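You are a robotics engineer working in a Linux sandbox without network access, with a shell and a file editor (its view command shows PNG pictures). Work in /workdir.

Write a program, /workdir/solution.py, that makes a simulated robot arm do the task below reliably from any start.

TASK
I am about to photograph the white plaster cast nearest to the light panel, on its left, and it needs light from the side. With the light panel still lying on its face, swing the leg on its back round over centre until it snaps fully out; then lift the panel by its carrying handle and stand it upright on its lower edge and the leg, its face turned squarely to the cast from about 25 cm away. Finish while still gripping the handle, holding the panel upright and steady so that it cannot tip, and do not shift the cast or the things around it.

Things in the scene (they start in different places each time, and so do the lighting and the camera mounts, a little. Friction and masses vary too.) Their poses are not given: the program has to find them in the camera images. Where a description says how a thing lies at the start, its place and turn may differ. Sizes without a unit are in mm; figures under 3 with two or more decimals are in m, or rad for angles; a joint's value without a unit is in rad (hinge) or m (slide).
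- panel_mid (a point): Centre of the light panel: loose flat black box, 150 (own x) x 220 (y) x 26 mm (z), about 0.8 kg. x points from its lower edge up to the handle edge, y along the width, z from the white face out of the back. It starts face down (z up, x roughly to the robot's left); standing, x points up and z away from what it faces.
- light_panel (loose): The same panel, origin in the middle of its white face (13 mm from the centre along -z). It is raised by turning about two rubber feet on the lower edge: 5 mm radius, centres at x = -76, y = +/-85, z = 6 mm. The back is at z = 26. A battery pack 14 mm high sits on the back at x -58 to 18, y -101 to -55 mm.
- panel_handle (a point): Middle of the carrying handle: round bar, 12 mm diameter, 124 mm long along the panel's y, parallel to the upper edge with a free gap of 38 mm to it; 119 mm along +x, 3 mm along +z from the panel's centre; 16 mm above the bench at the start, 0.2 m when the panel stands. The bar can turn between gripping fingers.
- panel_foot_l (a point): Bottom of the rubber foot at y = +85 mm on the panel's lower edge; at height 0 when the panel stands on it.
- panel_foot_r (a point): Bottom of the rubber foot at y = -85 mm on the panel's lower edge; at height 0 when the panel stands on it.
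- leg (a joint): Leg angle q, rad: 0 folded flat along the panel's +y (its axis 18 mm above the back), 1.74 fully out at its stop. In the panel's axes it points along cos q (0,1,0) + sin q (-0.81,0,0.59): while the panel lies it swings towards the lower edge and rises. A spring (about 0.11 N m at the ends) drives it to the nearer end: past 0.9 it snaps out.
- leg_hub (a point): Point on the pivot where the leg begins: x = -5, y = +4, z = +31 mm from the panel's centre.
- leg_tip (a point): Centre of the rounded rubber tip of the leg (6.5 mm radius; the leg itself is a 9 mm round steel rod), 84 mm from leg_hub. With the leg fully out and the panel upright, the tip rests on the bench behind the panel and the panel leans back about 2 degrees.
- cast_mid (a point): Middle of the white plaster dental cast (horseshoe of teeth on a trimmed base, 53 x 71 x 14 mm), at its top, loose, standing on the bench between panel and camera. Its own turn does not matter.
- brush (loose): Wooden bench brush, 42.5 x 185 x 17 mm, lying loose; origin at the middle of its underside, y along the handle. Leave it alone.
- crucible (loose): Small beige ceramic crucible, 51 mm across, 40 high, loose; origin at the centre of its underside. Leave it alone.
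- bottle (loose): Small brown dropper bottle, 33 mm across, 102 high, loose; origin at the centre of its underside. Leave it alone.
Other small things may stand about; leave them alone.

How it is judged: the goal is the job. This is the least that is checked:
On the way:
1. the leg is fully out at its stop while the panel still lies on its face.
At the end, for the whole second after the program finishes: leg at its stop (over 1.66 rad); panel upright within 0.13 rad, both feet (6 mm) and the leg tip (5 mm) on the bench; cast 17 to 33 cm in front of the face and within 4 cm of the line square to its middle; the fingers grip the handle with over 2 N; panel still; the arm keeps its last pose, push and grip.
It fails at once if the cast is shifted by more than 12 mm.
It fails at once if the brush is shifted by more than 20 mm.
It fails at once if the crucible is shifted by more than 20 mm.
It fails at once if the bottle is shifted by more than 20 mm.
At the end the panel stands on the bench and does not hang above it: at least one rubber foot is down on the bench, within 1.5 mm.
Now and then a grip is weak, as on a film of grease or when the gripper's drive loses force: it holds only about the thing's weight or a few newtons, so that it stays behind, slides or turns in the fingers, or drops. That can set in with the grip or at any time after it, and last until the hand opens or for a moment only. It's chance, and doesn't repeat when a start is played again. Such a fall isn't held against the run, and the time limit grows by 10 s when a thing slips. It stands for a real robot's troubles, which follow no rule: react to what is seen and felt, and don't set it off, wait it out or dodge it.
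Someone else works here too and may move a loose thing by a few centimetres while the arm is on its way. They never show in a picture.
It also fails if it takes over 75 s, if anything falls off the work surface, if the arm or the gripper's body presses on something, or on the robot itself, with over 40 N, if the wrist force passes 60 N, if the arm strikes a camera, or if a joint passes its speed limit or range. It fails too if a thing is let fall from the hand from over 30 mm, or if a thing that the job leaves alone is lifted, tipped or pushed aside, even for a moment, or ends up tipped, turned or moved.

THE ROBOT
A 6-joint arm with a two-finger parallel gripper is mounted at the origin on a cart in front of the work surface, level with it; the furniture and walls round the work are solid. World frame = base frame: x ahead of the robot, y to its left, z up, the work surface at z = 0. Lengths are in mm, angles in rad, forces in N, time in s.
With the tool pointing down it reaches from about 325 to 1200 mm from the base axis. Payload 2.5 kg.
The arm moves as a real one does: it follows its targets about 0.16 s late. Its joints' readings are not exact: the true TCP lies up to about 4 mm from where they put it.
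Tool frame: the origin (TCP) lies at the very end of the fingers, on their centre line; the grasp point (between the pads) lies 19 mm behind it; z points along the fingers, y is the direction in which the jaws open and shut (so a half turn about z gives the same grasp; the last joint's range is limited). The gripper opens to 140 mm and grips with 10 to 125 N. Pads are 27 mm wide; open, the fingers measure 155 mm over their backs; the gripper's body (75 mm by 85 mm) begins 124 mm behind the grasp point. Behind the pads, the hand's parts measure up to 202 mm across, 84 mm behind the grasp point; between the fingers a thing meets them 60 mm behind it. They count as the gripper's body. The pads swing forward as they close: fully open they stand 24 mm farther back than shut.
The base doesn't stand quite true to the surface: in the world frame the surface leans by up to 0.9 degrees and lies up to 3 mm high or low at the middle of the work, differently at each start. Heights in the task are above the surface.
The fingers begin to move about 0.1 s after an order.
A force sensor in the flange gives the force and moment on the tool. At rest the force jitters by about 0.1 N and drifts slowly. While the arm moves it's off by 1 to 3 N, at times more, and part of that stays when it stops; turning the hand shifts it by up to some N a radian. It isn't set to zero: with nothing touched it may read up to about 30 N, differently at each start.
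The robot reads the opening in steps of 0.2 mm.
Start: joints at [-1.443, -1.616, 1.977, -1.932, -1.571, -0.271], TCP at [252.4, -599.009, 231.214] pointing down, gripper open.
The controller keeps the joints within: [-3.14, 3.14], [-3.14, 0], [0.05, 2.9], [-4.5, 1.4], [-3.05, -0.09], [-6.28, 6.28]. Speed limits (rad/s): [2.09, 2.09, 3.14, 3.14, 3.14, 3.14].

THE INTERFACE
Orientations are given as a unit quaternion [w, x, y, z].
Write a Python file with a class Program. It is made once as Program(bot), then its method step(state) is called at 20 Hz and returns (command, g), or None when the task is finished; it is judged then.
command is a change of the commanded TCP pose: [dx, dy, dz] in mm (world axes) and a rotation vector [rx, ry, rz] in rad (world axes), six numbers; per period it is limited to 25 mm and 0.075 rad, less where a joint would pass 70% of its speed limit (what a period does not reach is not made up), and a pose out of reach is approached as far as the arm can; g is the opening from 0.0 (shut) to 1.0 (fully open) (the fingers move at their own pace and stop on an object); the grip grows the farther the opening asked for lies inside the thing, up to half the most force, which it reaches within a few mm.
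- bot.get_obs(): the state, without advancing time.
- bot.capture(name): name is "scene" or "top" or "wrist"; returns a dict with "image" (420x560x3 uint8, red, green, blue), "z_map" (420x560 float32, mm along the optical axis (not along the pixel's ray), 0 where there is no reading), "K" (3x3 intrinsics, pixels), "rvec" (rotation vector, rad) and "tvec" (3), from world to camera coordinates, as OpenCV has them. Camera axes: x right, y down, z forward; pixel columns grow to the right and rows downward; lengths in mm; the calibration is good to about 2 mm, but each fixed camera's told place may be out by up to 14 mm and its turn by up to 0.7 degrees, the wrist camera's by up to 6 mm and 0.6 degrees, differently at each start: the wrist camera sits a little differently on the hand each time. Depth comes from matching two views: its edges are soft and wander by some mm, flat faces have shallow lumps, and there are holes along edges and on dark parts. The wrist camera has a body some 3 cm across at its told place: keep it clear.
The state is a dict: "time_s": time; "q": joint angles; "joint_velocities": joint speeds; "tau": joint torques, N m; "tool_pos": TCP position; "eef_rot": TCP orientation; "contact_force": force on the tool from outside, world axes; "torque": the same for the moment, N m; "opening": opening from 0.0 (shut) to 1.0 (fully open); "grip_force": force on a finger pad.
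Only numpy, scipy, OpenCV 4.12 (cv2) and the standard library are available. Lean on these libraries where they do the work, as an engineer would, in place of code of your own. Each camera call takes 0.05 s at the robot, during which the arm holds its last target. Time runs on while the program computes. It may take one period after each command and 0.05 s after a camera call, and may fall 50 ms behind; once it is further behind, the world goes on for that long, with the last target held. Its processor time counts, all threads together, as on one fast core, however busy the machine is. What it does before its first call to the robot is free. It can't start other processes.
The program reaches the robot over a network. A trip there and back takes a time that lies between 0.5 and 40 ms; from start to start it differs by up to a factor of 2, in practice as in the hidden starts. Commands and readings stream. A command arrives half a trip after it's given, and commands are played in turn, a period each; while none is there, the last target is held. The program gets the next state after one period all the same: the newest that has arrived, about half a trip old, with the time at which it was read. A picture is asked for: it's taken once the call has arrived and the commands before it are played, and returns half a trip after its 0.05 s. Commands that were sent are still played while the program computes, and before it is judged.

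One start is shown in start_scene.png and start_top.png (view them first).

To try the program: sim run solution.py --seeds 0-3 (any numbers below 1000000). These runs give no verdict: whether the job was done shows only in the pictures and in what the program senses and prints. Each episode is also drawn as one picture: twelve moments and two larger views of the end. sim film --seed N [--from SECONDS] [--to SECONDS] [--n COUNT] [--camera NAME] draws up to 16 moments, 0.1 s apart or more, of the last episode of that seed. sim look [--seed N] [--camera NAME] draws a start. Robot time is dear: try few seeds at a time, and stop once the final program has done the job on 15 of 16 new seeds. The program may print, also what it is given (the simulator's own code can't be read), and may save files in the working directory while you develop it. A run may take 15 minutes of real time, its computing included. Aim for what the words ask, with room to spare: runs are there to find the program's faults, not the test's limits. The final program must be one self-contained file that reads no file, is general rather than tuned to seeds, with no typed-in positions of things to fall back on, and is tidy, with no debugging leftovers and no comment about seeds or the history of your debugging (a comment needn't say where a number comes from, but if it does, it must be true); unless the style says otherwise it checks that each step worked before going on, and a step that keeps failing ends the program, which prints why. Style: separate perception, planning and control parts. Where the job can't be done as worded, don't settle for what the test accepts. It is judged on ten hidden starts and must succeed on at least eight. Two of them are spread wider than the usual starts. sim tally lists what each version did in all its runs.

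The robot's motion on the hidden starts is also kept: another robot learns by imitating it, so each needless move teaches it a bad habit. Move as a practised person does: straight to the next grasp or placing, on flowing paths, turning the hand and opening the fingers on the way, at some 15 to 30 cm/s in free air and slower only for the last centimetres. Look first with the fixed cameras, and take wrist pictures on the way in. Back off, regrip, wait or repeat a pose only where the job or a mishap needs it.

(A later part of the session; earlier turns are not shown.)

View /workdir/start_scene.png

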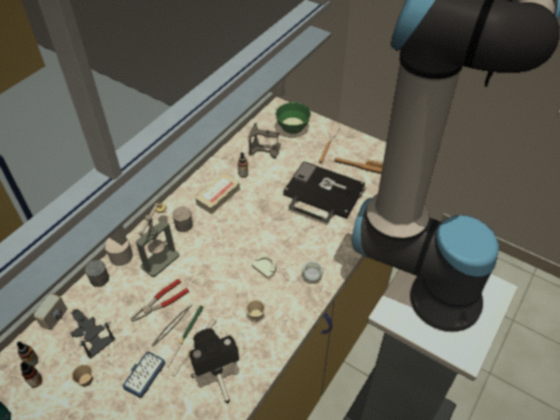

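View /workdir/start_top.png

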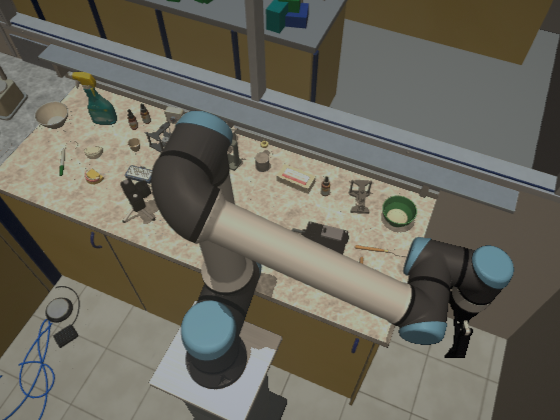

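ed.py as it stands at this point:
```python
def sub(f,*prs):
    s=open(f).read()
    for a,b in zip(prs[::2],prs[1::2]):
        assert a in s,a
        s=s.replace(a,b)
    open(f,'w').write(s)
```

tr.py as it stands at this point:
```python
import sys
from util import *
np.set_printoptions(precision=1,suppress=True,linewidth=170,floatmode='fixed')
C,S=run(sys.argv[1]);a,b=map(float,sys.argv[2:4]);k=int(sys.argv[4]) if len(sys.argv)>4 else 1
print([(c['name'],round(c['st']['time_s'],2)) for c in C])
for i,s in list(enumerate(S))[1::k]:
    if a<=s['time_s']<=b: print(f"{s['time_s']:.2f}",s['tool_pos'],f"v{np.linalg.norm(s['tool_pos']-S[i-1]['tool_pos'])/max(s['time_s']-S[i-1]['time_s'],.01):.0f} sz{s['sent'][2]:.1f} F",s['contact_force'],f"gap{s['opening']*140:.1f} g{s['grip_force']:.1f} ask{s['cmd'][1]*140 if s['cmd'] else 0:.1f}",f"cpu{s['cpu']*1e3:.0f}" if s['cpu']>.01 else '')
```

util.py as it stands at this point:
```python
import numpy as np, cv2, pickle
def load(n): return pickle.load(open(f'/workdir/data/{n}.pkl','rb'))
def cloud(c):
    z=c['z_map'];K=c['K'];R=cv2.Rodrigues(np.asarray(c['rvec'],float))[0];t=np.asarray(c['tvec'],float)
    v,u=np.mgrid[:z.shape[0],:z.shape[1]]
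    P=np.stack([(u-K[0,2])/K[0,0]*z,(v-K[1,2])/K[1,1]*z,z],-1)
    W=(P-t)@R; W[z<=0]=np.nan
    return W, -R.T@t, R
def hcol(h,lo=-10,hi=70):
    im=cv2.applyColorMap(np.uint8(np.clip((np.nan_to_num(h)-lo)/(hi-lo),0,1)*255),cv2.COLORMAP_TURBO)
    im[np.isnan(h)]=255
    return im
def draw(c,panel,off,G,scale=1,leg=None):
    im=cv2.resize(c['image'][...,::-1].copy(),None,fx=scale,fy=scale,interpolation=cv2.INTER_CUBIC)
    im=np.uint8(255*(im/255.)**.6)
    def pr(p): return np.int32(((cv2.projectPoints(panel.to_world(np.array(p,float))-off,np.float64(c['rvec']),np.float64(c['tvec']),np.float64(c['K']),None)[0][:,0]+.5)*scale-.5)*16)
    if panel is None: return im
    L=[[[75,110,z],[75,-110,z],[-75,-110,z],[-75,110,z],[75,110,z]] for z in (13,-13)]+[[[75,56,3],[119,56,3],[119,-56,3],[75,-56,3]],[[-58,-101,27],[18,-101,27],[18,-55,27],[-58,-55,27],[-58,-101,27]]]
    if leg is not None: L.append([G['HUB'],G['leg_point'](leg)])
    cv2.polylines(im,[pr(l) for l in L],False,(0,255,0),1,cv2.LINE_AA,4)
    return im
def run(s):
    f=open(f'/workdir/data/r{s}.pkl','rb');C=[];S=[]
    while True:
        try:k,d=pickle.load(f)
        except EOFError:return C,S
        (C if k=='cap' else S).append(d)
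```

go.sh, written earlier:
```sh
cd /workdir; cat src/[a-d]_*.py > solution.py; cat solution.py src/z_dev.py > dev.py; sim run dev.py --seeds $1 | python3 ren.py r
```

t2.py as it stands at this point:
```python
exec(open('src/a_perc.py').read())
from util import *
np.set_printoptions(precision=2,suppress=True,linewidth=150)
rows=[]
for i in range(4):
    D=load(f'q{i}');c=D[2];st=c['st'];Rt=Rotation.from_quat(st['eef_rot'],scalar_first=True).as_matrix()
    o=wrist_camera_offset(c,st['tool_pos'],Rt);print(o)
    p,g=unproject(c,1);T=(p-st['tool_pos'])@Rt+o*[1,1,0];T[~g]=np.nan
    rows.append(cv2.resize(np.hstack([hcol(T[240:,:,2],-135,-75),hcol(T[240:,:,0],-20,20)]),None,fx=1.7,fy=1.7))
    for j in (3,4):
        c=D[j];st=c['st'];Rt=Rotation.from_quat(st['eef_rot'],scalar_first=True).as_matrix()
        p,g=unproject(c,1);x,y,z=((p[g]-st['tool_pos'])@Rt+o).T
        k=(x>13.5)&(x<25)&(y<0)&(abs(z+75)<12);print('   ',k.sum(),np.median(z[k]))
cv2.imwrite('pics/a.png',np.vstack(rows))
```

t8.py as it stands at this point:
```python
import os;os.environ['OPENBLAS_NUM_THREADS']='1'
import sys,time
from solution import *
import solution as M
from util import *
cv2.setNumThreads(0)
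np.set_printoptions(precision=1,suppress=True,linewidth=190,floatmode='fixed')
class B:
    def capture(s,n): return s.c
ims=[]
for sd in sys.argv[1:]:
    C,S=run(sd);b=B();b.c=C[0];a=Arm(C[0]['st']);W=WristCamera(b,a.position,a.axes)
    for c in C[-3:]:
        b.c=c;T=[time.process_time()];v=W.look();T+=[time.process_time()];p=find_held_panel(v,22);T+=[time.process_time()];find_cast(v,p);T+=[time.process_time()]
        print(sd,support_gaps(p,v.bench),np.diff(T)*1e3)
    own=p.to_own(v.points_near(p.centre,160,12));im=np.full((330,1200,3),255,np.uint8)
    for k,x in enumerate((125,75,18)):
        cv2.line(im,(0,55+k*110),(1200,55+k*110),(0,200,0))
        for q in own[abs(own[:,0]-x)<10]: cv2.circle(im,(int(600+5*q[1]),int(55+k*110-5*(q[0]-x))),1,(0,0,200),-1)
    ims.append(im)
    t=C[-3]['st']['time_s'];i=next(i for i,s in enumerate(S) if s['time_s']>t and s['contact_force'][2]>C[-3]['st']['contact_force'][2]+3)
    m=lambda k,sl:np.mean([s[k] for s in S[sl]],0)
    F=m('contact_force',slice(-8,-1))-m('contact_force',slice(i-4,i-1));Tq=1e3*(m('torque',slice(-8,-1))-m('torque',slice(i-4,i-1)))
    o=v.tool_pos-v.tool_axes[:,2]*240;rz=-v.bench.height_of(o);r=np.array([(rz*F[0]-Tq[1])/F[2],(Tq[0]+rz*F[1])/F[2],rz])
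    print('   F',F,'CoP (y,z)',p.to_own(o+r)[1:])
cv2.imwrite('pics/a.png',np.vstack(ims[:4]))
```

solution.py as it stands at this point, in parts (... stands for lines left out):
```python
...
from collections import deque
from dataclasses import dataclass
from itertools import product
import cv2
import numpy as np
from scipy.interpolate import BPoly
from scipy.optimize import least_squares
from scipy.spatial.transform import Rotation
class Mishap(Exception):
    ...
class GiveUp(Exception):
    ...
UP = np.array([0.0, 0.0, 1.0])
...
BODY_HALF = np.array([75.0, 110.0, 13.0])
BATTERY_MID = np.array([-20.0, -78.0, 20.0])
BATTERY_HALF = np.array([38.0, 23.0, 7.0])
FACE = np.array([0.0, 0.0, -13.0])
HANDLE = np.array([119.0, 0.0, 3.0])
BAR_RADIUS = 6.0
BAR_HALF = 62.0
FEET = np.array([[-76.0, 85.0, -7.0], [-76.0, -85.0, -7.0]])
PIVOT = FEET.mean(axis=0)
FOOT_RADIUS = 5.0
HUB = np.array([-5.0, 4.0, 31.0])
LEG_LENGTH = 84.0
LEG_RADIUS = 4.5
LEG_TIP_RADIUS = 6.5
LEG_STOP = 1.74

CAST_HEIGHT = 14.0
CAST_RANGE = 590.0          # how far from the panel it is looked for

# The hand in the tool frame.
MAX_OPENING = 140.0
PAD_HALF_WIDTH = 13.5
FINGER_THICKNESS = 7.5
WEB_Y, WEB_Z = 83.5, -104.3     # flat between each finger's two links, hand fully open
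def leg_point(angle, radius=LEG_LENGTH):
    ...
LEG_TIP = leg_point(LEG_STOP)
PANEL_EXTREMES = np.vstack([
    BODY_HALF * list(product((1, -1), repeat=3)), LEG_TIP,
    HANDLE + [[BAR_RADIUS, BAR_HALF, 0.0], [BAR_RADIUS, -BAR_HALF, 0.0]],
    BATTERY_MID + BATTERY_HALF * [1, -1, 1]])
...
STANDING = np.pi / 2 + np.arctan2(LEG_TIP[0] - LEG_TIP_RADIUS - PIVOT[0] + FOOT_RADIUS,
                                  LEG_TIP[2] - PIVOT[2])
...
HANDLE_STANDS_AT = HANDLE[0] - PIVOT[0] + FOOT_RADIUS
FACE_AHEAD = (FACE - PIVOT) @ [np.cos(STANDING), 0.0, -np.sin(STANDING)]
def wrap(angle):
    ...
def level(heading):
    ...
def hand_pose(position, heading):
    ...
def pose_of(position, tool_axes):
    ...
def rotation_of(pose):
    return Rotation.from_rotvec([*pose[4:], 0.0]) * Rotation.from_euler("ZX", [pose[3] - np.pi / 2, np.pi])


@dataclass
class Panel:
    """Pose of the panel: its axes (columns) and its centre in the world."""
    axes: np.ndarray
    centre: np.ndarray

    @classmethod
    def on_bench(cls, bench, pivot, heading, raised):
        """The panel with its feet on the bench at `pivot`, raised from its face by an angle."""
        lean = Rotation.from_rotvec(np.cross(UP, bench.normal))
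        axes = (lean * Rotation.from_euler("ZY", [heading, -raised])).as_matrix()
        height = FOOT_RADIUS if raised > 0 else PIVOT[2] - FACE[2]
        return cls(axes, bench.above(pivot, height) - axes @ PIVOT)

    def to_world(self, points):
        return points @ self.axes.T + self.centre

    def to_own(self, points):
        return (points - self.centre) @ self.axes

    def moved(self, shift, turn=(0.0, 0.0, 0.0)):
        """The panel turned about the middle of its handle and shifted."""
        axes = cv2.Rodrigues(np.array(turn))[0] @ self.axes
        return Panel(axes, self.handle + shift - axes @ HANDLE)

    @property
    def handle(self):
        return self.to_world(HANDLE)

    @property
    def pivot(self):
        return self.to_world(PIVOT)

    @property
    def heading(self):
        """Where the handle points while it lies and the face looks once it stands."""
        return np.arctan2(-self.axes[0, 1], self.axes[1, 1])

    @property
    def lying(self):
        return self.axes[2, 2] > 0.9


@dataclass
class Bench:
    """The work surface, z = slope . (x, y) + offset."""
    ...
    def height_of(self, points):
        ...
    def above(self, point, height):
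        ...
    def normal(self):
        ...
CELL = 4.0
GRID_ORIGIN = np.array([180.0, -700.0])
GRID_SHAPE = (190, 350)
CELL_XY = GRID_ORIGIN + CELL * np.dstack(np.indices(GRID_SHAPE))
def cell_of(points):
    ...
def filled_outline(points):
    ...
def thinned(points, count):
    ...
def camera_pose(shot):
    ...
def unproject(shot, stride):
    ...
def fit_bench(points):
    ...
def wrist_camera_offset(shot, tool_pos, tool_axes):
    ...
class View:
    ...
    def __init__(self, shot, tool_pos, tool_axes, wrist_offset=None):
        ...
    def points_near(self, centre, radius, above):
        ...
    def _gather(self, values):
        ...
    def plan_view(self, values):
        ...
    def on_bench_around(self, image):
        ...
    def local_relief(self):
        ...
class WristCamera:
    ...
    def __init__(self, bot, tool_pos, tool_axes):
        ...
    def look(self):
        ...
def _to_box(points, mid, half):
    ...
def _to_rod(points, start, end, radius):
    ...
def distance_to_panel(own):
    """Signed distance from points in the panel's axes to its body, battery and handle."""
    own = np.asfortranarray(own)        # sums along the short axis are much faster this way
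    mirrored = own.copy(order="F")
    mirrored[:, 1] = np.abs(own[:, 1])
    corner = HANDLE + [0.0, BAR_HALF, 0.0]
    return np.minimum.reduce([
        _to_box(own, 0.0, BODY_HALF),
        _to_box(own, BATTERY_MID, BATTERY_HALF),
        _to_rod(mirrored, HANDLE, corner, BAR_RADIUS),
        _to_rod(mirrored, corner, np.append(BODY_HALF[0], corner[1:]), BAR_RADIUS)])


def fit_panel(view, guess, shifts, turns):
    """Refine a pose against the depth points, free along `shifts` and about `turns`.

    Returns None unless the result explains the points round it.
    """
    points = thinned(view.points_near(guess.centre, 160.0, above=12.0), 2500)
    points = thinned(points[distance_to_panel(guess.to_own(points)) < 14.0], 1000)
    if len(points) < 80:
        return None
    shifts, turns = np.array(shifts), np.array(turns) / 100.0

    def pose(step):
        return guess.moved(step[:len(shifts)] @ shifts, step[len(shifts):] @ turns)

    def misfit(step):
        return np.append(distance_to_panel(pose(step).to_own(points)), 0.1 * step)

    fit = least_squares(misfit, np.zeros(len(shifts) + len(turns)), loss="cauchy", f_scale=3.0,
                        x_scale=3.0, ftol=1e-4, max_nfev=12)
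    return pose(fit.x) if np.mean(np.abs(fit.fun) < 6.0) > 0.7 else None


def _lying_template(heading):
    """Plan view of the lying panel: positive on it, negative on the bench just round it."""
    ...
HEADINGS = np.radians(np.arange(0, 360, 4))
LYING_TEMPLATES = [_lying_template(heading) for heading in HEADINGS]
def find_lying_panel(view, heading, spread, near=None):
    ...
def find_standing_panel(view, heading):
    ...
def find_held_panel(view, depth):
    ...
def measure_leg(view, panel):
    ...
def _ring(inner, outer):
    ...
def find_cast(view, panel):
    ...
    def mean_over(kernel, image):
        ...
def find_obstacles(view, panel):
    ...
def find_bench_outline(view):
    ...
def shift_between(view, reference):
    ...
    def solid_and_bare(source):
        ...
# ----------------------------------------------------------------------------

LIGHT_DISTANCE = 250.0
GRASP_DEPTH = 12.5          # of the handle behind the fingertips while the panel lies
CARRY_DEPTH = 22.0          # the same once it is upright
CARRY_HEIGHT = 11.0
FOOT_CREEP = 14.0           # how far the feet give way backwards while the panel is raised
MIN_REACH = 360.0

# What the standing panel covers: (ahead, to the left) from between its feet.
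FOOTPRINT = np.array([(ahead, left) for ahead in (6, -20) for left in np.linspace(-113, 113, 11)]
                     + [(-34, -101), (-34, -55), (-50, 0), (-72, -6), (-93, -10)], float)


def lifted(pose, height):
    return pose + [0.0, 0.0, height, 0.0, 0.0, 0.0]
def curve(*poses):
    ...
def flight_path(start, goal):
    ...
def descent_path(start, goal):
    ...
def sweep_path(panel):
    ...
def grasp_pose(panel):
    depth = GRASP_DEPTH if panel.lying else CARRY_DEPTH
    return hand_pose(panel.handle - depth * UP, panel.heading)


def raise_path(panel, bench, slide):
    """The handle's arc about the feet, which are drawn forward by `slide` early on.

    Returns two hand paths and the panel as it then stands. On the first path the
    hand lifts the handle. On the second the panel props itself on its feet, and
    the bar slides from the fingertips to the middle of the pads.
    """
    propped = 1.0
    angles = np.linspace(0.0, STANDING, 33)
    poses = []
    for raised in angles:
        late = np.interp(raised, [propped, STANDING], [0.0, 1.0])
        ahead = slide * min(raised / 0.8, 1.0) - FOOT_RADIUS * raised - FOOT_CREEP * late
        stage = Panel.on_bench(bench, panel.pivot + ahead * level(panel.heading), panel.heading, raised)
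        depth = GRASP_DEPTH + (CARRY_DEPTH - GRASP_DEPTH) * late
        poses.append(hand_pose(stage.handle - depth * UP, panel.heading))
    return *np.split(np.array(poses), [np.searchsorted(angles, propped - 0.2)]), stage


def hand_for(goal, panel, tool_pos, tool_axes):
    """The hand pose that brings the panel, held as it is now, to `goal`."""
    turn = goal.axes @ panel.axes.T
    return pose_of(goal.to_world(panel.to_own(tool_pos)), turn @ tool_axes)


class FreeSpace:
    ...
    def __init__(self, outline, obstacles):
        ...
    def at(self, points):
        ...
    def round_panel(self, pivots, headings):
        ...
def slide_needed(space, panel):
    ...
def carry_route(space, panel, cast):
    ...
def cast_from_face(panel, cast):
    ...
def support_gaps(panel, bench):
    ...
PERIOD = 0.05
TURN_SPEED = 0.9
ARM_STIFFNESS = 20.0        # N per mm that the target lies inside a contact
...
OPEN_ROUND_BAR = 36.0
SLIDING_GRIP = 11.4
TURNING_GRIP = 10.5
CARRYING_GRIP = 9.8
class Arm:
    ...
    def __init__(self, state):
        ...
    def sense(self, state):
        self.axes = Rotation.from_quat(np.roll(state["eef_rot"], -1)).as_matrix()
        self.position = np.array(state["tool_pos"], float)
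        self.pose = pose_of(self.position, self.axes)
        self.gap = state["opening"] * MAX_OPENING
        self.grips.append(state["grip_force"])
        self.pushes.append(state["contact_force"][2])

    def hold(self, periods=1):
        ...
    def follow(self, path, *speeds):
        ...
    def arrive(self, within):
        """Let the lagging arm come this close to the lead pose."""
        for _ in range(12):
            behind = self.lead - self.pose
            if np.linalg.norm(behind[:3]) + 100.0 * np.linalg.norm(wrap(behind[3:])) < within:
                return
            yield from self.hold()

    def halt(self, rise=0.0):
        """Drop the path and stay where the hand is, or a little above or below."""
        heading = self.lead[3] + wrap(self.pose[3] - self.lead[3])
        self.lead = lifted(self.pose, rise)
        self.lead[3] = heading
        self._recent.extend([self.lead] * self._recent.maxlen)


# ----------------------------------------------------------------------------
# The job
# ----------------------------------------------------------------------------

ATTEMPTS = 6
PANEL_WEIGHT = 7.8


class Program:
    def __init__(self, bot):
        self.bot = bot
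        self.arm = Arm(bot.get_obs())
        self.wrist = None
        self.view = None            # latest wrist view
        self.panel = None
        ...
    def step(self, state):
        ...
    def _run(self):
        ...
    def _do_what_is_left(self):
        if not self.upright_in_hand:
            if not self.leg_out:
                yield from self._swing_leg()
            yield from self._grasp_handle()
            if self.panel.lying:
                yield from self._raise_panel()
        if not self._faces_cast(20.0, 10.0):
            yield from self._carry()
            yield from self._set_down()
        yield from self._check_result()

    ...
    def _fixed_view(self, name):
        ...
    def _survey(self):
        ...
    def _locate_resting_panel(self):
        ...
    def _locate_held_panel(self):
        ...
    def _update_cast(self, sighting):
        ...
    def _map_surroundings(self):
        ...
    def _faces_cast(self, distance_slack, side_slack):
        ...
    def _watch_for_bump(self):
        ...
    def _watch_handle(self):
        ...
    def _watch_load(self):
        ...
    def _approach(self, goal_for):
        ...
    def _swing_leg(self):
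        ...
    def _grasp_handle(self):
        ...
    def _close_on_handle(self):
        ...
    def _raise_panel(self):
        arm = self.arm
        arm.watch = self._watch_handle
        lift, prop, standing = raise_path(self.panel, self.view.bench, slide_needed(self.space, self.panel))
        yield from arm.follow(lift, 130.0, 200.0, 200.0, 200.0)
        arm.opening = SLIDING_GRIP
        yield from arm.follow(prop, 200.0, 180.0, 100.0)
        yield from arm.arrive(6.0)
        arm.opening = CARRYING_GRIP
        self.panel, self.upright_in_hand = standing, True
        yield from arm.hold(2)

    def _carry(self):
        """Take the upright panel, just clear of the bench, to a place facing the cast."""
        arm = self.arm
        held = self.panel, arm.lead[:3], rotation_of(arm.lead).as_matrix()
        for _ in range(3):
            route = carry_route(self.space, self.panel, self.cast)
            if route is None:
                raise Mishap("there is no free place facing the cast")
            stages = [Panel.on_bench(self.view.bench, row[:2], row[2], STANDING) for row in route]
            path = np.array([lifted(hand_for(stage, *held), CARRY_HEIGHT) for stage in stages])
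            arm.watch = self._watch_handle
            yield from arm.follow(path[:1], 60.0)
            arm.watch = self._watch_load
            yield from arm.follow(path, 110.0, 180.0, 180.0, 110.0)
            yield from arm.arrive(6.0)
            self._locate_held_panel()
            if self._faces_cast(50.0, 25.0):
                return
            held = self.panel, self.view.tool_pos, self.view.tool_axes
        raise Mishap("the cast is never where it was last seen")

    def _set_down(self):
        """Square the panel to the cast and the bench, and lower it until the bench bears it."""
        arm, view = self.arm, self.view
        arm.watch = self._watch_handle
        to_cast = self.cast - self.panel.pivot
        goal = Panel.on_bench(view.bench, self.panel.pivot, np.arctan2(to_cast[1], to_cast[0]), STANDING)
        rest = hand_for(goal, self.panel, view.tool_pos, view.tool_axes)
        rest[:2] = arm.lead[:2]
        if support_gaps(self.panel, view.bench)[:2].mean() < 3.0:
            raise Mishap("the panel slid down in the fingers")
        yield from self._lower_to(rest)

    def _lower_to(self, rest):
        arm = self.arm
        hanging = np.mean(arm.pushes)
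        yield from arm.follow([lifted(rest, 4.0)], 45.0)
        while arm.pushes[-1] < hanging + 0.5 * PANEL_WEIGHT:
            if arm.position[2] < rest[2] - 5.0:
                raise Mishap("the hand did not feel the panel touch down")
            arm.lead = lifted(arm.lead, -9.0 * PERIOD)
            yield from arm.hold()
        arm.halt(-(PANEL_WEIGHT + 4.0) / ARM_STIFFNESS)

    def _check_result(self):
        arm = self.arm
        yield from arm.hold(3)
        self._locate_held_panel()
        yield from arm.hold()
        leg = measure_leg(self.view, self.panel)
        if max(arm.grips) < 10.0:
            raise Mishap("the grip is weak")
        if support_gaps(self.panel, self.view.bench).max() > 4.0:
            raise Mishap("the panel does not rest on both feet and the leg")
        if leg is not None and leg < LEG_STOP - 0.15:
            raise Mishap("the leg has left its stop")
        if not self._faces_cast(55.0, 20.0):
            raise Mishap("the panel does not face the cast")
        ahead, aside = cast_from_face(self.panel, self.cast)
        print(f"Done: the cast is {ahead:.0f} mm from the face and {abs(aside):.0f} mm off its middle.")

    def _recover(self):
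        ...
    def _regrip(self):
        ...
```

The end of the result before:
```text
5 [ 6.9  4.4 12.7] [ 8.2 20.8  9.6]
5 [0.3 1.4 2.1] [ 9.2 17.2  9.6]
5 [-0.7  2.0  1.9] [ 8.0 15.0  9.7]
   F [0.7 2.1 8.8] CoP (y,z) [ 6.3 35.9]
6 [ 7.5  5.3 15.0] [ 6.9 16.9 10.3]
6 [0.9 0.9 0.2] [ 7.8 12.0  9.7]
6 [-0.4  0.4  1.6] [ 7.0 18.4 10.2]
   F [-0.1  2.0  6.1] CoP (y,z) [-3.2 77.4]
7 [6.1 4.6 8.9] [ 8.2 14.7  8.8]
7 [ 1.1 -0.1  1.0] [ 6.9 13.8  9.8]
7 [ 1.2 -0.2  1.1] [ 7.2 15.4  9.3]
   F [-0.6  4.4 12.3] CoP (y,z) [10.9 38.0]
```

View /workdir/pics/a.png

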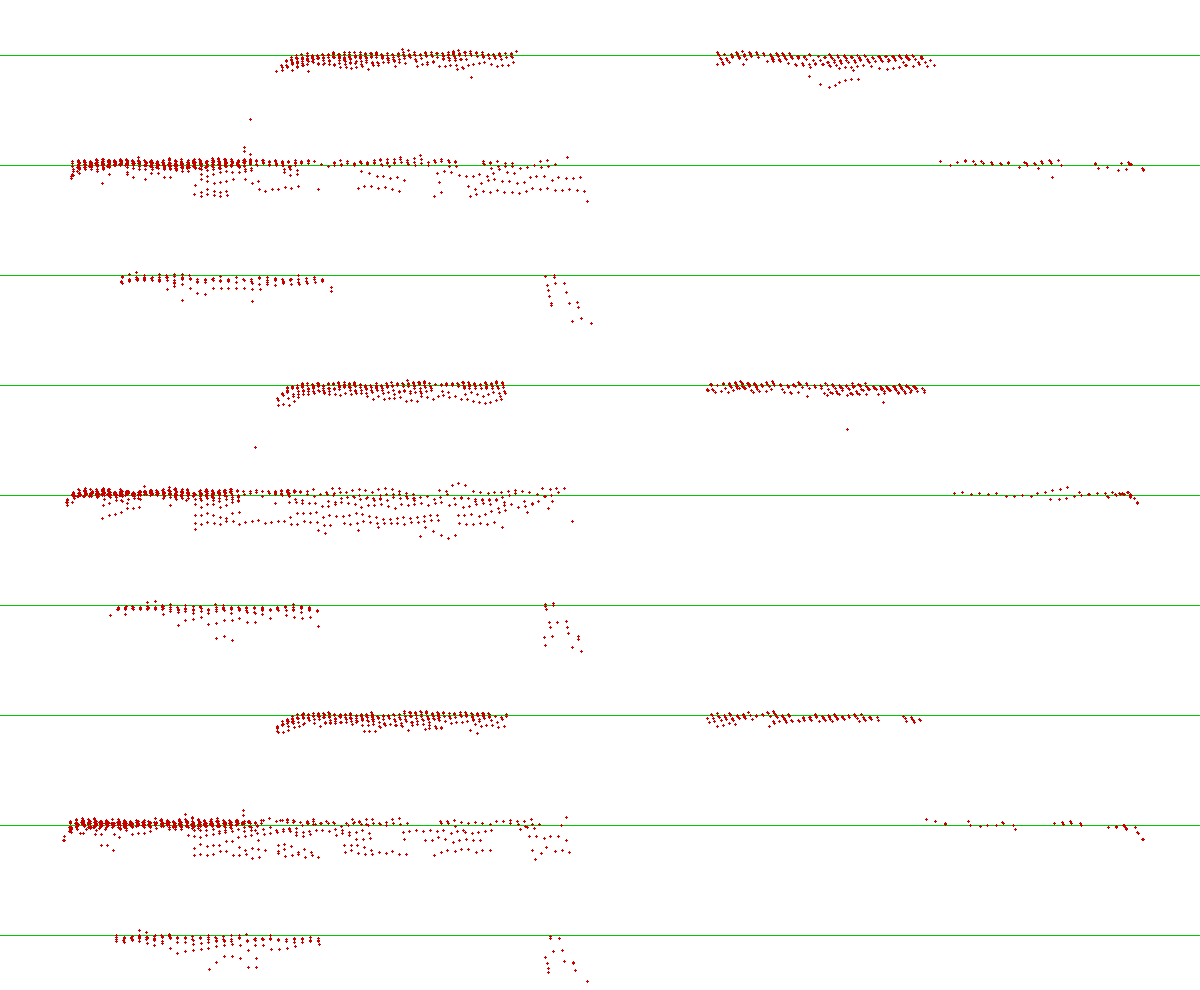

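```bash
cd /workdir; python3 - <<'E'
from ed import sub
sub('src/a_perc.py','''        _to_rod(mirrored, HANDLE, corner, BAR_RADIUS),
''','''        _to_rod(own, leg_point(LEG_STOP, 30.0), LEG_TIP, LEG_RADIUS_SEEN),
        _to_rod(mirrored, HANDLE, corner, BAR_RADIUS),
''','to its body, battery and handle','to its body, battery, open leg and handle',
'LEG_RADIUS = 4.5\n','LEG_RADIUS = 4.5\nLEG_RADIUS_SEEN = 2.5       # soft depth edges make the thin rod look thinner still\n')
sub('t8.py','print(sd,support_gaps(p,v.bench),np.diff(T)*1e3)','''o=[]
        for r in (1.5,3.5,4.5,2.5):
            M.LEG_RADIUS_SEEN=r;g=support_gaps(find_held_panel(v,22),v.bench);o.append(g[2]-g[:2].mean())
        print(sd,support_gaps(p,v.bench),np.array(o),'slope',v.bench.slope*1e3,'roll',(p.axes[2,1]*1e3).round(1))''')
E
cat src/[a-d]_*.py > solution.py; python3 t8.py 1 2 3 4 5 6 7
```

```text
1 [-85.6 -71.7 -43.9] [34.8 34.8 34.8 34.8] slope [-11.7  -0.3] roll -70.9
1 [6.7 4.5 9.6] [4.3 3.7 3.3 4.0] slope [-10.6   0.1] roll 23.1
1 [ 1.4  0.5 -0.4] [-0.8 -1.8 -2.2 -1.3] slope [-11.0  -0.0] roll 16.0
   F [ 0.5 -0.4 -1.3] CoP (y,z) [-394.5  717.4]
Traceback (most recent call last):
  File "/workdir/t8.py", line 14, in <module>
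    b.c=c;T=[time.process_time()];v=W.look();T+=[time.process_time()];p=find_held_panel(v,22);T+=[time.process_time()];find_cast(v,p);T+=[time.process_time()]
                                                                                                                       ~~~~~~~~~^^^^^
  File "/workdir/solution.py", line 444, in find_cast
    column = cell_of(panel.centre)[1]
                     ^^^^^^^^^^^^
AttributeError: 'NoneType' object has no attribute 'centre'
```

```bash
cd /workdir; python3 t8.py 5 6 7
```

```text
5 [ 6.9  4.4 10.9] [4.7 5.5 6.1 5.3] slope [3.5 8.9] roll 9.1
5 [ 0.7  1.8 -0.2] [-1.0 -2.0  0.8 -1.4] slope [2.6 8.6] roll -11.2
5 [-0.6  2.2  1.3] [-0.1 -1.4 -2.0  0.5] slope [2.7 8.8] roll -21.2
   F [0.7 2.1 8.8] CoP (y,z) [ 6.7 37.7]
6 [ 7.3  5.3 12.8] [5.8 7.0 7.3 6.5] slope [-10.8   2.9] roll 22.5
6 [ 1.0  0.9 -0.2] [-0.8 -1.6 -2.1 -1.2] slope [-10.8   2.5] roll 10.8
6 [-0.3  0.5  1.1] [0.5 1.5 1.9 1.0] slope [-10.7   2.7] roll 5.4
   F [-0.1  2.0  6.1] CoP (y,z) [-2.9 78.7]
7 [6.2 4.6 9.6] [4.5 3.8 3.4 4.2] slope [4.9 8.8] roll 5.0
7 [ 1.2  0.1 -0.0] [-0.4 -1.1 -1.5 -0.7] slope [4.7 8.7] roll 1.6
7 [ 1.4  0.1 -0.2] [-0.4 -1.4 -1.8 -0.9] slope [4.9 8.7] roll 2.7
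   F [-0.6  4.4 12.3] CoP (y,z) [10.6 41.4]
```

```bash
cd /workdir; python3 tr.py 6 9.5 12 1 | cut -c1-100; python3 -c "
from util import *
r=[]
for s in (5,6,7):
    C,S=run(s);a,b=[np.uint8(255*(c['image'][60:400,220:380,::-1]/255)**.6) for c in C[-2:]]
    r.append(np.hstack([b,np.uint8(np.clip(128+3*(a*1.-b),0,255))]))
cv2.imwrite('pics/a.png',cv2.resize(np.hstack(r),None,fx=2,fy=2))"
```

View /workdir/pics/a.png

```text
[('wrist', 0.06), ('scene', 0.11), ('wrist', 2.23), ('wrist', 4.19), ('scene', 5.46), ('wrist', 7.87
9.53 [483.6 -72.5 190.5] v13 sz188.0 F [-8.8  5.2 -6.6] gap10.6 g21.7 ask9.8 
9.58 [483.6 -72.4 189.7] v15 sz187.5 F [-8.3  5.3 -7.6] gap10.6 g21.7 ask9.8 
9.63 [483.6 -72.5 188.9] v16 sz187.1 F [-8.6  4.8 -7.6] gap10.6 g21.7 ask9.8 
9.68 [483.6 -72.6 188.2] v15 sz186.6 F [-8.9  5.0 -7.4] gap10.6 g21.7 ask9.8 
9.73 [483.6 -72.6 187.5] v13 sz186.2 F [-9.4  5.2 -7.7] gap10.6 g21.7 ask9.8 
9.78 [483.6 -72.7 187.0] v11 sz185.7 F [-8.8  5.1 -7.3] gap10.6 g21.7 ask9.8 
9.83 [483.6 -72.7 186.5] v10 sz185.3 F [-8.8  5.2 -7.3] gap10.6 g21.7 ask9.8 
9.88 [483.7 -72.7 186.1] v9 sz185.5 F [-9.0  6.4 -3.7] gap10.6 g22.0 ask9.8 
9.93 [483.8 -72.7 185.8] v6 sz185.5 F [-9.6  7.6  0.0] gap10.6 g22.3 ask9.8 
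9.98 [483.9 -72.6 185.7] v4 sz185.5 F [-9.4  8.1  1.1] gap10.6 g22.4 ask9.8 
10.03 [483.8 -72.5 185.6] v3 sz185.5 F [-9.1  8.5  1.4] gap10.6 g22.4 ask9.8 cpu79
10.14 [483.7 -72.5 185.4] v2 sz185.5 F [-9.3  8.3  1.2] gap10.6 g22.4 ask9.8 
10.19 [483.6 -72.5 185.4] v1 sz185.5 F [-9.3  8.1  1.4] gap10.6 g22.4 ask9.8 
10.24 [483.6 -72.5 185.4] v1 sz185.5 F [-9.2  8.0  0.9] gap10.6 g22.4 ask9.8 
10.29 [483.6 -72.4 185.4] v1 sz185.5 F [-9.0  7.8  0.5] gap10.6 g22.3 ask9.8 
10.34 [483.5 -72.4 185.3] v1 sz185.5 F [-9.3  7.7  0.6] gap10.6 g22.3 ask9.8 
10.39 [483.5 -72.4 185.3] v0 sz185.5 F [-9.3  7.6 -0.0] gap10.6 g22.3 ask9.8 
10.44 [483.5 -72.4 185.3] v0 sz185.5 F [-9.1  7.4 -0.1] gap10.6 g22.3 ask9.8 
10.49 [483.5 -72.4 185.3] v0 sz185.5 F [-9.0  7.6 -0.4] gap10.6 g22.3 ask9.8 
10.54 [483.5 -72.4 185.3] v0 sz185.5 F [-9.0  7.6 -0.4] gap10.6 g22.2 ask9.8 
10.59 [483.5 -72.4 185.3] v0 sz185.5 F [-9.2  7.3 -0.5] gap10.6 g22.2 ask9.8 
10.64 [483.5 -72.4 185.3] v0 sz185.5 F [-9.4  7.1 -0.8] gap10.6 g22.2 ask9.8 
10.69 [483.5 -72.4 185.2] v0 sz185.5 F [-9.3  7.3 -0.7] gap10.6 g22.2 ask9.8 
10.74 [483.5 -72.4 185.2] v0 sz185.5 F [-9.0  7.3 -1.2] gap10.6 g22.2 ask9.8 
10.79 [483.5 -72.4 185.2] v0 sz185.5 F [-9.1  7.1 -1.0] gap10.6 g22.2 ask9.8 
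10.84 [483.5 -72.4 185.2] v0 sz185.5 F [-9.0  7.1 -1.3] gap10.6 g22.2 ask9.8 
10.89 [483.4 -72.4 185.2] v0 sz185.5 F [-9.0  7.2 -1.3] gap10.6 g22.2 ask9.8 
10.94 [483.4 -72.4 185.2] v0 sz185.5 F [-9.1  7.0 -1.3] gap10.6 g22.1 ask9.8 
10.99 [483.4 -72.4 185.2] v0 sz185.5 F [-9.3  7.2 -1.5] gap10.6 g22.1 ask9.8 
11.04 [483.4 -72.4 185.2] v0 sz185.5 F [-9.1  7.0 -1.3] gap10.6 g22.1 ask9.8 
11.09 [483.4 -72.4 185.2] v0 sz185.5 F [-9.2  7.2 -1.8] gap10.6 g22.1 ask9.8 
11.14 [483.4 -72.4 185.2] v0 sz185.5 F [-9.0  6.7 -1.8] gap10.6 g22.1 ask0.0 cpu83
```

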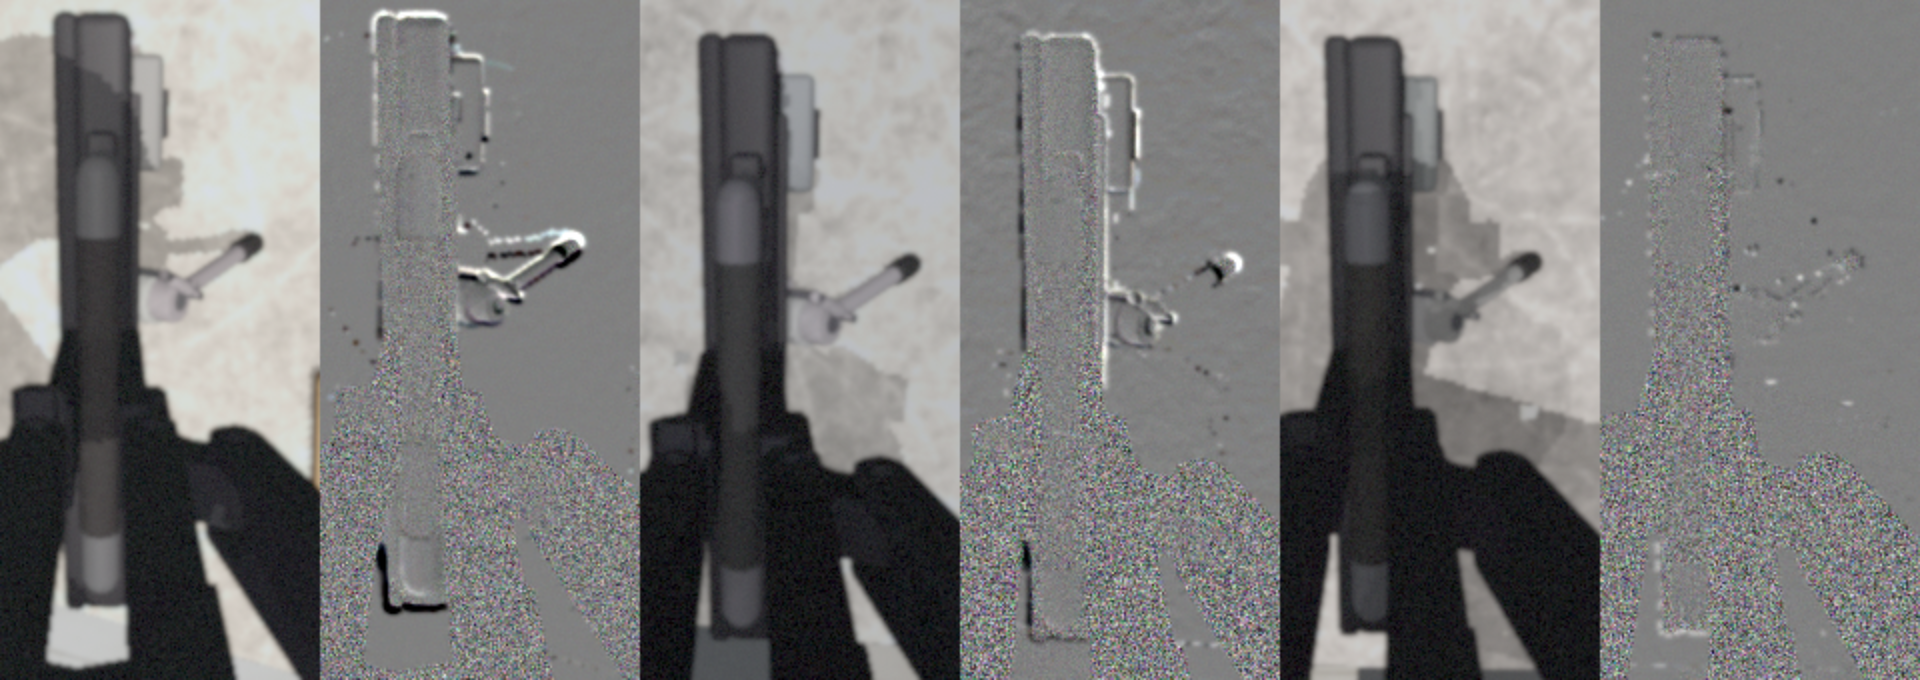

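```bash
cd /workdir; python3 - <<'E'
from ed import sub
sub('src/a_perc.py','_to_rod(own, leg_point(LEG_STOP, 30.0), LEG_TIP, LEG_RADIUS_SEEN)','_to_rod(own - LEG_SEEN_OFFSET, leg_point(LEG_STOP, 30.0), LEG_TIP, 0.0)',
'LEG_RADIUS_SEEN = 2.5       # soft depth edges make the thin rod look thinner still\n','',
'LEG_STOP = 1.74\n','LEG_STOP = 1.74\nLEG_SEEN_OFFSET = np.array([1.2, 0.0, 1.6])     # depth shows the thin rod as a line just above its axis\n',
'f_scale=3.0,\n                        x_scale=3.0, ftol=1e-4, max_nfev=12','f_scale=2.0,\n                        x_scale=3.0, ftol=1e-4, max_nfev=15',
'''    def lying(self):
        return self.axes[2, 2] > 0.9''','''    def lying(self):
        return self.axes[2, 2] > 0.9

    def raised_from(self, bench):
        """0 on its face, pi/2 square to the bench."""
        x, _, z = bench.normal @ self.axes
        return np.arctan2(x, z)''')
sub('src/b_plan.py','''    angles = np.linspace(0.0, STANDING, 33)''','''    angles = np.linspace(0.0, HANGING, 33)''','[propped, STANDING], [0.0, 1.0]','[propped, HANGING], [0.0, 1.0]',
'MIN_REACH = 360.0\n','MIN_REACH = 360.0\nHANGING = STANDING - 0.07   # raised this far the panel hangs about plumb, its leg off the bench\n',
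'Returns two hand paths and the panel as it then stands. On the first path the\n    hand lifts','Returns two hand paths and the panel, upright, at their end. On the first the\n    hand lifts',
'''def hand_for(''','''def tipped_back(panel, bench, angle):
    """The panel rolled on its feet towards the leg."""
    pivot = panel.pivot - FOOT_RADIUS * angle * level(panel.heading)
    return Panel.on_bench(bench, pivot, panel.heading, panel.raised_from(bench) + angle)


def hand_for(''')
sub('src/c_ctrl.py','''        self.pushes.append(state["contact_force"][2])
''','''        self.pushes.append(state["contact_force"][2])
        self.thrust = state["contact_force"] @ level(self.pose[3])
''')
s=open('src/d_job.py').read()
a=s.index('    def _set_down');b=s.index('    def _check_result')
s=s[:a]+'''    def _set_down(self):
        """Square the panel to the cast, put its feet down, and tip it back onto the leg."""
        arm, view, held = self.arm, self.view, self.panel
        if support_gaps(held, view.bench)[:2].mean() < 3.0:
            raise Mishap("the panel slid down in the fingers")
        arm.watch = self._watch_handle
        to_cast = self.cast - held.pivot
        raised = min(held.raised_from(view.bench), STANDING - 0.04)
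        on_feet = Panel.on_bench(view.bench, held.pivot, np.arctan2(to_cast[1], to_cast[0]), raised)
        landing = hand_for(on_feet, held, view.tool_pos, view.tool_axes)
        landing[:2] = arm.lead[:2]

        yield from arm.follow([lifted(landing, 3.5)], 45.0)
        hanging, free_thrust = np.mean(arm.pushes), arm.thrust
        if not (yield from arm.creep(-UP, 10.0, 10.0, lambda: arm.pushes[-1] > hanging + PANEL_WEIGHT / 2)):
            raise Mishap("the hand did not feel the feet touch down")
        arm.halt(press=SEATING_FORCE)

        nearly = tipped_back(on_feet, view.bench, STANDING - 0.025 - raised)
        yield from arm.follow([arm.lead + hand_pose(nearly.handle - on_feet.handle, 0.0)], 60.0)
        onward = tipped_back(nearly, view.bench, 0.03).handle - nearly.handle
        if not (yield from arm.creep(onward, 14.0, 13.0, lambda: arm.thrust > free_thrust + LEG_FELT)):
            raise Mishap("the hand did not feel the leg touch down")
        arm.halt(press=SEATING_FORCE)

'''+s[b:]
open('src/d_job.py','w').write(s)
sub('src/d_job.py','PANEL_WEIGHT = 7.8\n','''PANEL_WEIGHT = 7.8
SEATING_FORCE = 13.0        # on the bench at the end: the weight and a light push
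LEG_FELT = 3.5              # resistance to tipping back that shows the leg is down
''','''row[2], STANDING) for row in route]''','''row[2], raised) for row in route]''','''            stages = [''','''            raised = self.panel.raised_from(self.view.bench)
            stages = [''','''        if not self._faces_cast(20.0, 10.0):
''','''        standing = support_gaps(self.panel, self.view.bench).max() < 1.0
        if not (standing and self._faces_cast(20.0, 10.0)):
''','lift, prop, standing =','lift, prop, upright =','= standing, True','= upright, True')
sub('src/c_ctrl.py','''    def halt(self, rise=0.0):
        """Drop the path and stay where the hand is, or a little above or below."""''','''    def creep(self, direction, speed, limit, felt):
        """Move slowly, at most by `limit`, until something is felt. Returns whether it was."""
        step = hand_pose(direction / np.linalg.norm(direction) * speed * PERIOD, 0.0)
        for _ in range(round(limit / (speed * PERIOD))):
            self.lead = self.lead + step
            yield from self.hold()
            if felt():
                return True
        return False

    def halt(self, press=0.0):
        """Drop the path and stay where the hand is, pressing down on what it touches if asked."""''','lifted(self.pose, rise)','lifted(self.pose, -press / ARM_STIFFNESS)')
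sub('t8.py','(1.5,3.5,4.5,2.5)','(1,)','C[-3:]','C[-int(os.environ.get("N",3)):]')
E
cat src/[a-d]_*.py > solution.py; N=4 python3 t8.py 5 6 7; bash go.sh 5-7; python3 tr.py 6 8.9 12 1 | cut -c1-100;python3 t8.py 5 6 7 | grep CoP
```

```text
5 [-0.3 -0.7  2.9] [3.4] slope [2.8 9.7] roll 0.5
5 [6.8 4.5 9.4] [3.8] slope [3.5 8.9] roll 7.9
5 [ 0.8  2.0 -0.7] [-2.1] slope [2.6 8.6] roll -11.6
5 [-0.3  2.5 -0.4] [-1.5] slope [2.7 8.8] roll -21.8
   F [0.7 2.1 8.8] CoP (y,z) [ 6.1 42.1]
6 [-0.1 -0.7  5.4] [5.8] slope [-10.9   2.8] roll 14.3
6 [ 7.2  5.4 11.1] [4.8] slope [-10.8   2.9] roll 21.5
6 [ 1.1  1.1 -0.6] [-1.7] slope [-10.8   2.5] roll 10.6
6 [-0.1  0.9 -0.5] [-0.9] slope [-10.7   2.7] roll 4.7
   F [-0.1  2.0  6.1] CoP (y,z) [-3.0 82.9]
7 [ 0.1 -0.7  5.3] [5.6] slope [3.0 7.8] roll 2.7
7 [6.3 4.6 9.2] [3.8] slope [4.9 8.8] roll 4.9
7 [ 1.3  0.3 -0.5] [-1.3] slope [4.7 8.7] roll 1.4
7 [ 1.5  0.3 -0.8] [-1.6] slope [4.9 8.7] roll 2.3
   F [-0.6  4.4 12.3] CoP (y,z) [11.3 43.3]
seed 5: ran (13.01 s, 0.07 s of it while the program computed)
  peaks (forces smoothed over 0.04 s; joint_speed as a share of its limit): {'wrist_N': 17.77, 'joint_speed': 0.27}
  printed:
    2.53 rest [521.4 -29.9  14.6] 82.9 leg 0.04 hand [-67.  85. 138.]
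    4.54 rest [521.2 -28.3  14.7] 82.3 leg 1.75 hand [26. 20. 69.]
       route [ 508. -125.   82.] [ 475. -112.  104.] room [45. 50. 51. 53. 52. 50.] cast [412. 134.   0.]
    9.10 held [  1.4   0.1 -19.9] gaps [ 8.7  7.2 11.5] leg 1.75 cast [244.   8.] tilt [ 0.  -0.1] push -8.1 grip 21.5
    10.60 held [  2.1   0.  -20. ] gaps [-0.3 -0.8 -0.7] leg 1.76 cast [243.   3.] tilt [ 0.2 -0.6] push 11.9 grip 23.3
    Done: the cast is 243 mm from the face and 3 mm off its middle.
    11.71 held [  2.1   0.1 -20. ] gaps [-0.4 -0.8 -0.7] leg 1.75 cast [242.   1.] tilt [ 0.2 -0.6] push 12.1 grip 23.3
seed 6: ran (13.08 s, 0.05 s of it while the program computed)
  peaks (forces smoothed over 0.04 s; joint_speed as a share of its limit): {'wrist_N': 14.03, 'joint_speed': 0.24}
  printed:
    2.23 rest [ 513.7 -123.6   18.5] 86.0 leg 0.05 hand [-49.  87. 140.]
    4.13 rest [ 513.7 -122.1   18.5] 86.4 leg 1.73 hand [15. 23. 67.]
       slide 65.0
       route [ 512. -155.   86.] [510. -51. 101.] room [16. 24. 40. 42. 42. 45.] cast [461. 198.   0.]
    8.91 held [  2.9   0.2 -20.4] gaps [ 9.1  7.4 12.9] leg 1.75 cast [243.  -2.] tilt [0.2 0.1] push -7.8 grip 21.5
    10.68 held [  2.9   0.1 -20.8] gaps [ 0.  -0.7 -0.6] leg 1.75 cast [245.   5.] tilt [ 0.3 -0.5] push 10.4 grip 23.2
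    Done: the cast is 245 mm from the face and 5 mm off its middle.
    11.78 held [  2.7   0.1 -20.8] gaps [-0.2 -0.7 -0.4] leg 1.75 cast [245.   5.] tilt [ 0.3 -0.5] push 11.3 grip 23.3
seed 7: ran (13.88 s, 0.07 s of it while the program computed)
  peaks (forces smoothed over 0.04 s; joint_speed as a share of its limit): {'wrist_N': 13.26, 'joint_speed': 0.25}
  printed:
    2.12 rest [ 491.5 -132.8   14.7] 80.7 leg 0.06 hand [-61. 102. 127.]
    4.08 rest [ 491.9 -131.6   15.6] 81.2 leg 1.75 hand [25. 20. 68.]
       slide 30.0
       route [ 482. -198.   81.] [503.  58.  85.] room [18. 42. 61. 77. 76. 37.] cast [524. 311.   0.]
    9.83 held [  2.9   0.4 -20.2] gaps [ 8.4  6.6 12.2] leg 1.77 cast [245.   4.] tilt [0. 0.] push -7.7 grip 21.6
    11.48 held [  3.8   0.3 -20.5] gaps [ 0.3 -0.6 -0.6] leg 1.75 cast [245.   3.] tilt [ 0.  -0.6] push 9.0 grip 23.1
    Done: the cast is 245 mm from the face and 3 mm off its middle.
    12.58 held [  3.6   0.4 -20.6] gaps [ 0.4 -0.7 -0.3] leg 1.75 cast [245.   4.] tilt [ 0.  -0.6] push 11.2 grip 23.3
seed 5 drawn, picture: /workdir/pics/film_33_5.png
seed 6 drawn, picture: /workdir/pics/film_33_6.png
seed 7 drawn, picture: /workdir/pics/film_33_7.png
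3 run
[('wrist', 0.06), ('scene', 0.11), ('wrist', 2.23), ('wrist', 4.13), ('scene', 5.4), ('wrist', 8.91)
8.96 [512.2 -54.7 194.1] v29 sz193.3 F [-9.2  4.9 -7.8] gap10.6 g21.5 ask9.8 
9.01 [512.2 -54.1 194.1] v11 sz192.1 F [-8.8  4.8 -7.3] gap10.6 g21.5 ask9.8 
9.06 [512.2 -53.8 193.8] v8 sz190.8 F [-9.1  4.3 -7.4] gap10.6 g21.5 ask9.8 
9.11 [512.2 -53.7 193.2] v12 sz189.3 F [-9.3  4.5 -7.8] gap10.6 g21.5 ask9.8 
9.16 [512.2 -53.5 192.3] v17 sz188.4 F [-9.3  4.2 -7.4] gap10.6 g21.5 ask9.8 
9.21 [512.2 -53.5 191.3] v21 sz187.9 F [-9.3  3.9 -7.7] gap10.6 g21.5 ask9.8 
9.26 [512.2 -53.4 190.1] v23 sz187.4 F [-9.1  4.1 -7.9] gap10.6 g21.5 ask9.8 
9.31 [512.1 -53.4 189.1] v21 sz186.9 F [-9.0  4.2 -7.5] gap10.6 g21.5 ask9.8 
9.36 [512.1 -53.4 188.2] v18 sz186.4 F [-9.0  4.0 -8.1] gap10.6 g21.5 ask9.8 
9.41 [512.1 -53.3 187.5] v14 sz185.9 F [-8.6  4.3 -7.7] gap10.6 g21.5 ask9.8 
9.46 [512.1 -53.3 186.9] v12 sz185.4 F [-9.2  4.2 -7.7] gap10.6 g21.5 ask9.8 
9.51 [512.1 -53.4 186.3] v11 sz184.9 F [-9.1  4.2 -7.7] gap10.6 g21.5 ask9.8 
9.56 [512.1 -53.3 185.8] v11 sz184.4 F [-9.1  4.1 -7.0] gap10.6 g21.6 ask9.8 
9.61 [512.4 -53.4 185.5] v8 sz184.8 F [-8.3  4.4 -0.7] gap10.6 g22.1 ask9.8 
9.66 [512.6 -53.6 185.3] v7 sz184.7 F [-12.0   3.9   5.8] gap10.6 g22.7 ask9.8 
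9.71 [512.7 -53.8 185.3] v5 sz184.7 F [-13.6   4.1   8.1] gap10.6 g22.9 ask9.8 
9.76 [512.7 -54.2 185.2] v7 sz184.6 F [-13.2   3.9   8.7] gap10.6 g22.9 ask9.8 
9.81 [512.8 -54.8 185.2] v13 sz184.5 F [-13.0   4.2   8.9] gap10.6 g22.9 ask9.8 
9.86 [513.0 -55.7 185.2] v18 sz184.5 F [-13.1   4.6   8.5] gap10.6 g22.9 ask9.8 
9.91 [513.2 -56.9 185.1] v23 sz184.4 F [-13.5   4.5   8.9] gap10.6 g23.0 ask9.8 
9.96 [513.4 -58.1 185.1] v25 sz184.4 F [-13.1   4.4   7.1] gap10.6 g22.9 ask9.8 
10.01 [513.6 -59.3 185.0] v24 sz184.3 F [-12.7   4.5   7.8] gap10.6 g22.9 ask9.8 
10.06 [513.7 -60.3 184.9] v21 sz184.3 F [-12.0   3.9   4.9] gap10.6 g22.6 ask9.8 
10.11 [513.9 -61.2 184.8] v18 sz184.2 F [-12.4   4.7   7.3] gap10.6 g22.9 ask9.8 
10.16 [514.0 -62.0 184.7] v16 sz184.2 F [-12.2   4.4   7.7] gap10.6 g22.9 ask9.8 
10.21 [514.2 -62.7 184.7] v15 sz184.1 F [-11.6   4.4   5.6] gap10.6 g22.7 ask9.8 
10.26 [514.3 -63.4 184.6] v15 sz184.1 F [-11.5   4.1   6.3] gap10.6 g22.8 ask9.8 
10.31 [514.4 -64.1 184.5] v14 sz184.0 F [-12.1   4.0   6.5] gap10.6 g22.8 ask9.8 
10.36 [514.5 -64.8 184.5] v14 sz184.0 F [-12.5   4.7   6.7] gap10.6 g22.8 ask9.8 
10.41 [514.6 -65.5 184.4] v13 sz183.9 F [-12.6   5.8   6.9] gap10.6 g22.9 ask9.8 
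10.46 [514.8 -66.1 184.3] v12 sz183.7 F [-13.1   8.3   8.6] gap10.6 g23.1 ask9.8 
10.51 [514.9 -66.6 184.3] v12 sz183.7 F [-12.8  10.3  10.6] gap10.6 g23.2 ask9.8 
10.56 [515.1 -66.8 184.4] v5 sz183.7 F [-12.9   9.9  11.3] gap10.6 g23.3 ask9.8 
10.61 [515.1 -66.6 184.3] v4 sz183.7 F [-13.6   9.1  10.9] gap10.6 g23.2 ask9.8 cpu57
10.72 [515.0 -66.3 184.2] v3 sz183.7 F [-14.4   7.4  11.6] gap10.6 g23.3 ask9.8 
10.78 [515.0 -66.3 184.2] v1 sz183.7 F [-14.3   7.1  11.5] gap10.6 g23.3 ask9.8 
10.82 [515.0 -66.2 184.2] v1 sz183.7 F [-14.4   7.1  11.6] gap10.6 g23.3 ask9.8 
10.88 [515.0 -66.2 184.2] v0 sz183.7 F [-14.6   6.9  11.7] gap10.6 g23.3 ask9.8 
10.93 [515.0 -66.2 184.2] v0 sz183.7 F [-14.7   7.0  11.9] gap10.6 g23.3 ask9.8 
10.97 [515.0 -66.2 184.2] v0 sz183.7 F [-14.7   6.8  11.8] gap10.6 g23.3 ask9.8 
11.03 [515.0 -66.2 184.2] v0 sz183.7 F [-14.7   7.0  12.0] gap10.6 g23.3 ask9.8 
11.07 [515.0 -66.2 184.2] v0 sz183.7 F [-14.8   6.9  11.7] gap10.6 g23.3 ask9.8 
11.12 [515.0 -66.2 184.2] v0 sz183.7 F [-14.7   6.8  11.8] gap10.6 g23.3 ask9.8 
11.18 [515.0 -66.2 184.2] v0 sz183.7 F [-14.8   6.7  11.9] gap10.6 g23.3 ask9.8 
11.22 [515.0 -66.2 184.2] v0 sz183.7 F [-14.8   6.9  11.8] gap10.6 g23.3 ask9.8 
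11.28 [515.0 -66.2 184.2] v0 sz183.7 F [-14.9   7.0  11.7] gap10.6 g23.3 ask9.8 
11.32 [515.0 -66.2 184.2] v0 sz183.7 F [-14.8   6.9  12.1] gap10.6 g23.3 ask9.8 
11.38 [515.0 -66.2 184.2] v0 sz183.7 F [-14.7   6.7  11.8] gap10.6 g23.3 ask9.8 
11.43 [515.0 -66.2 184.2] v0 sz183.7 F [-15.1   6.8  11.8] gap10.6 g23.3 ask9.8 
11.47 [515.0 -66.2 184.2] v0 sz183.7 F [-15.0   6.9  11.7] gap10.6 g23.3 ask9.8 
11.53 [515.0 -66.2 184.2] v0 sz183.7 F [-14.8   6.8  11.6] gap10.6 g23.3 ask9.8 
11.57 [515.0 -66.2 184.2] v0 sz183.7 F [-14.5   6.6  11.7] gap10.6 g23.3 ask9.8 
11.62 [515.0 -66.2 184.2] v0 sz183.7 F [-14.7   7.0  11.6] gap10.6 g23.3 ask9.8 
11.68 [515.0 -66.2 184.2] v0 sz183.7 F [-14.7   6.7  11.6] gap10.6 g23.3 ask9.8 
11.72 [515.0 -66.2 184.2] v0 sz183.7 F [-14.6   6.8  11.8] gap10.6 g23.3 ask0.0 cpu70
   F [-5.6  3.1 19.7] CoP (y,z) [-18.1  28.0]
   F [-5.8  2.5 19.4] CoP (y,z) [-28.7  28.5]
   F [-4.6  2.2 18.3] CoP (y,z) [-2.0 12.0]
```

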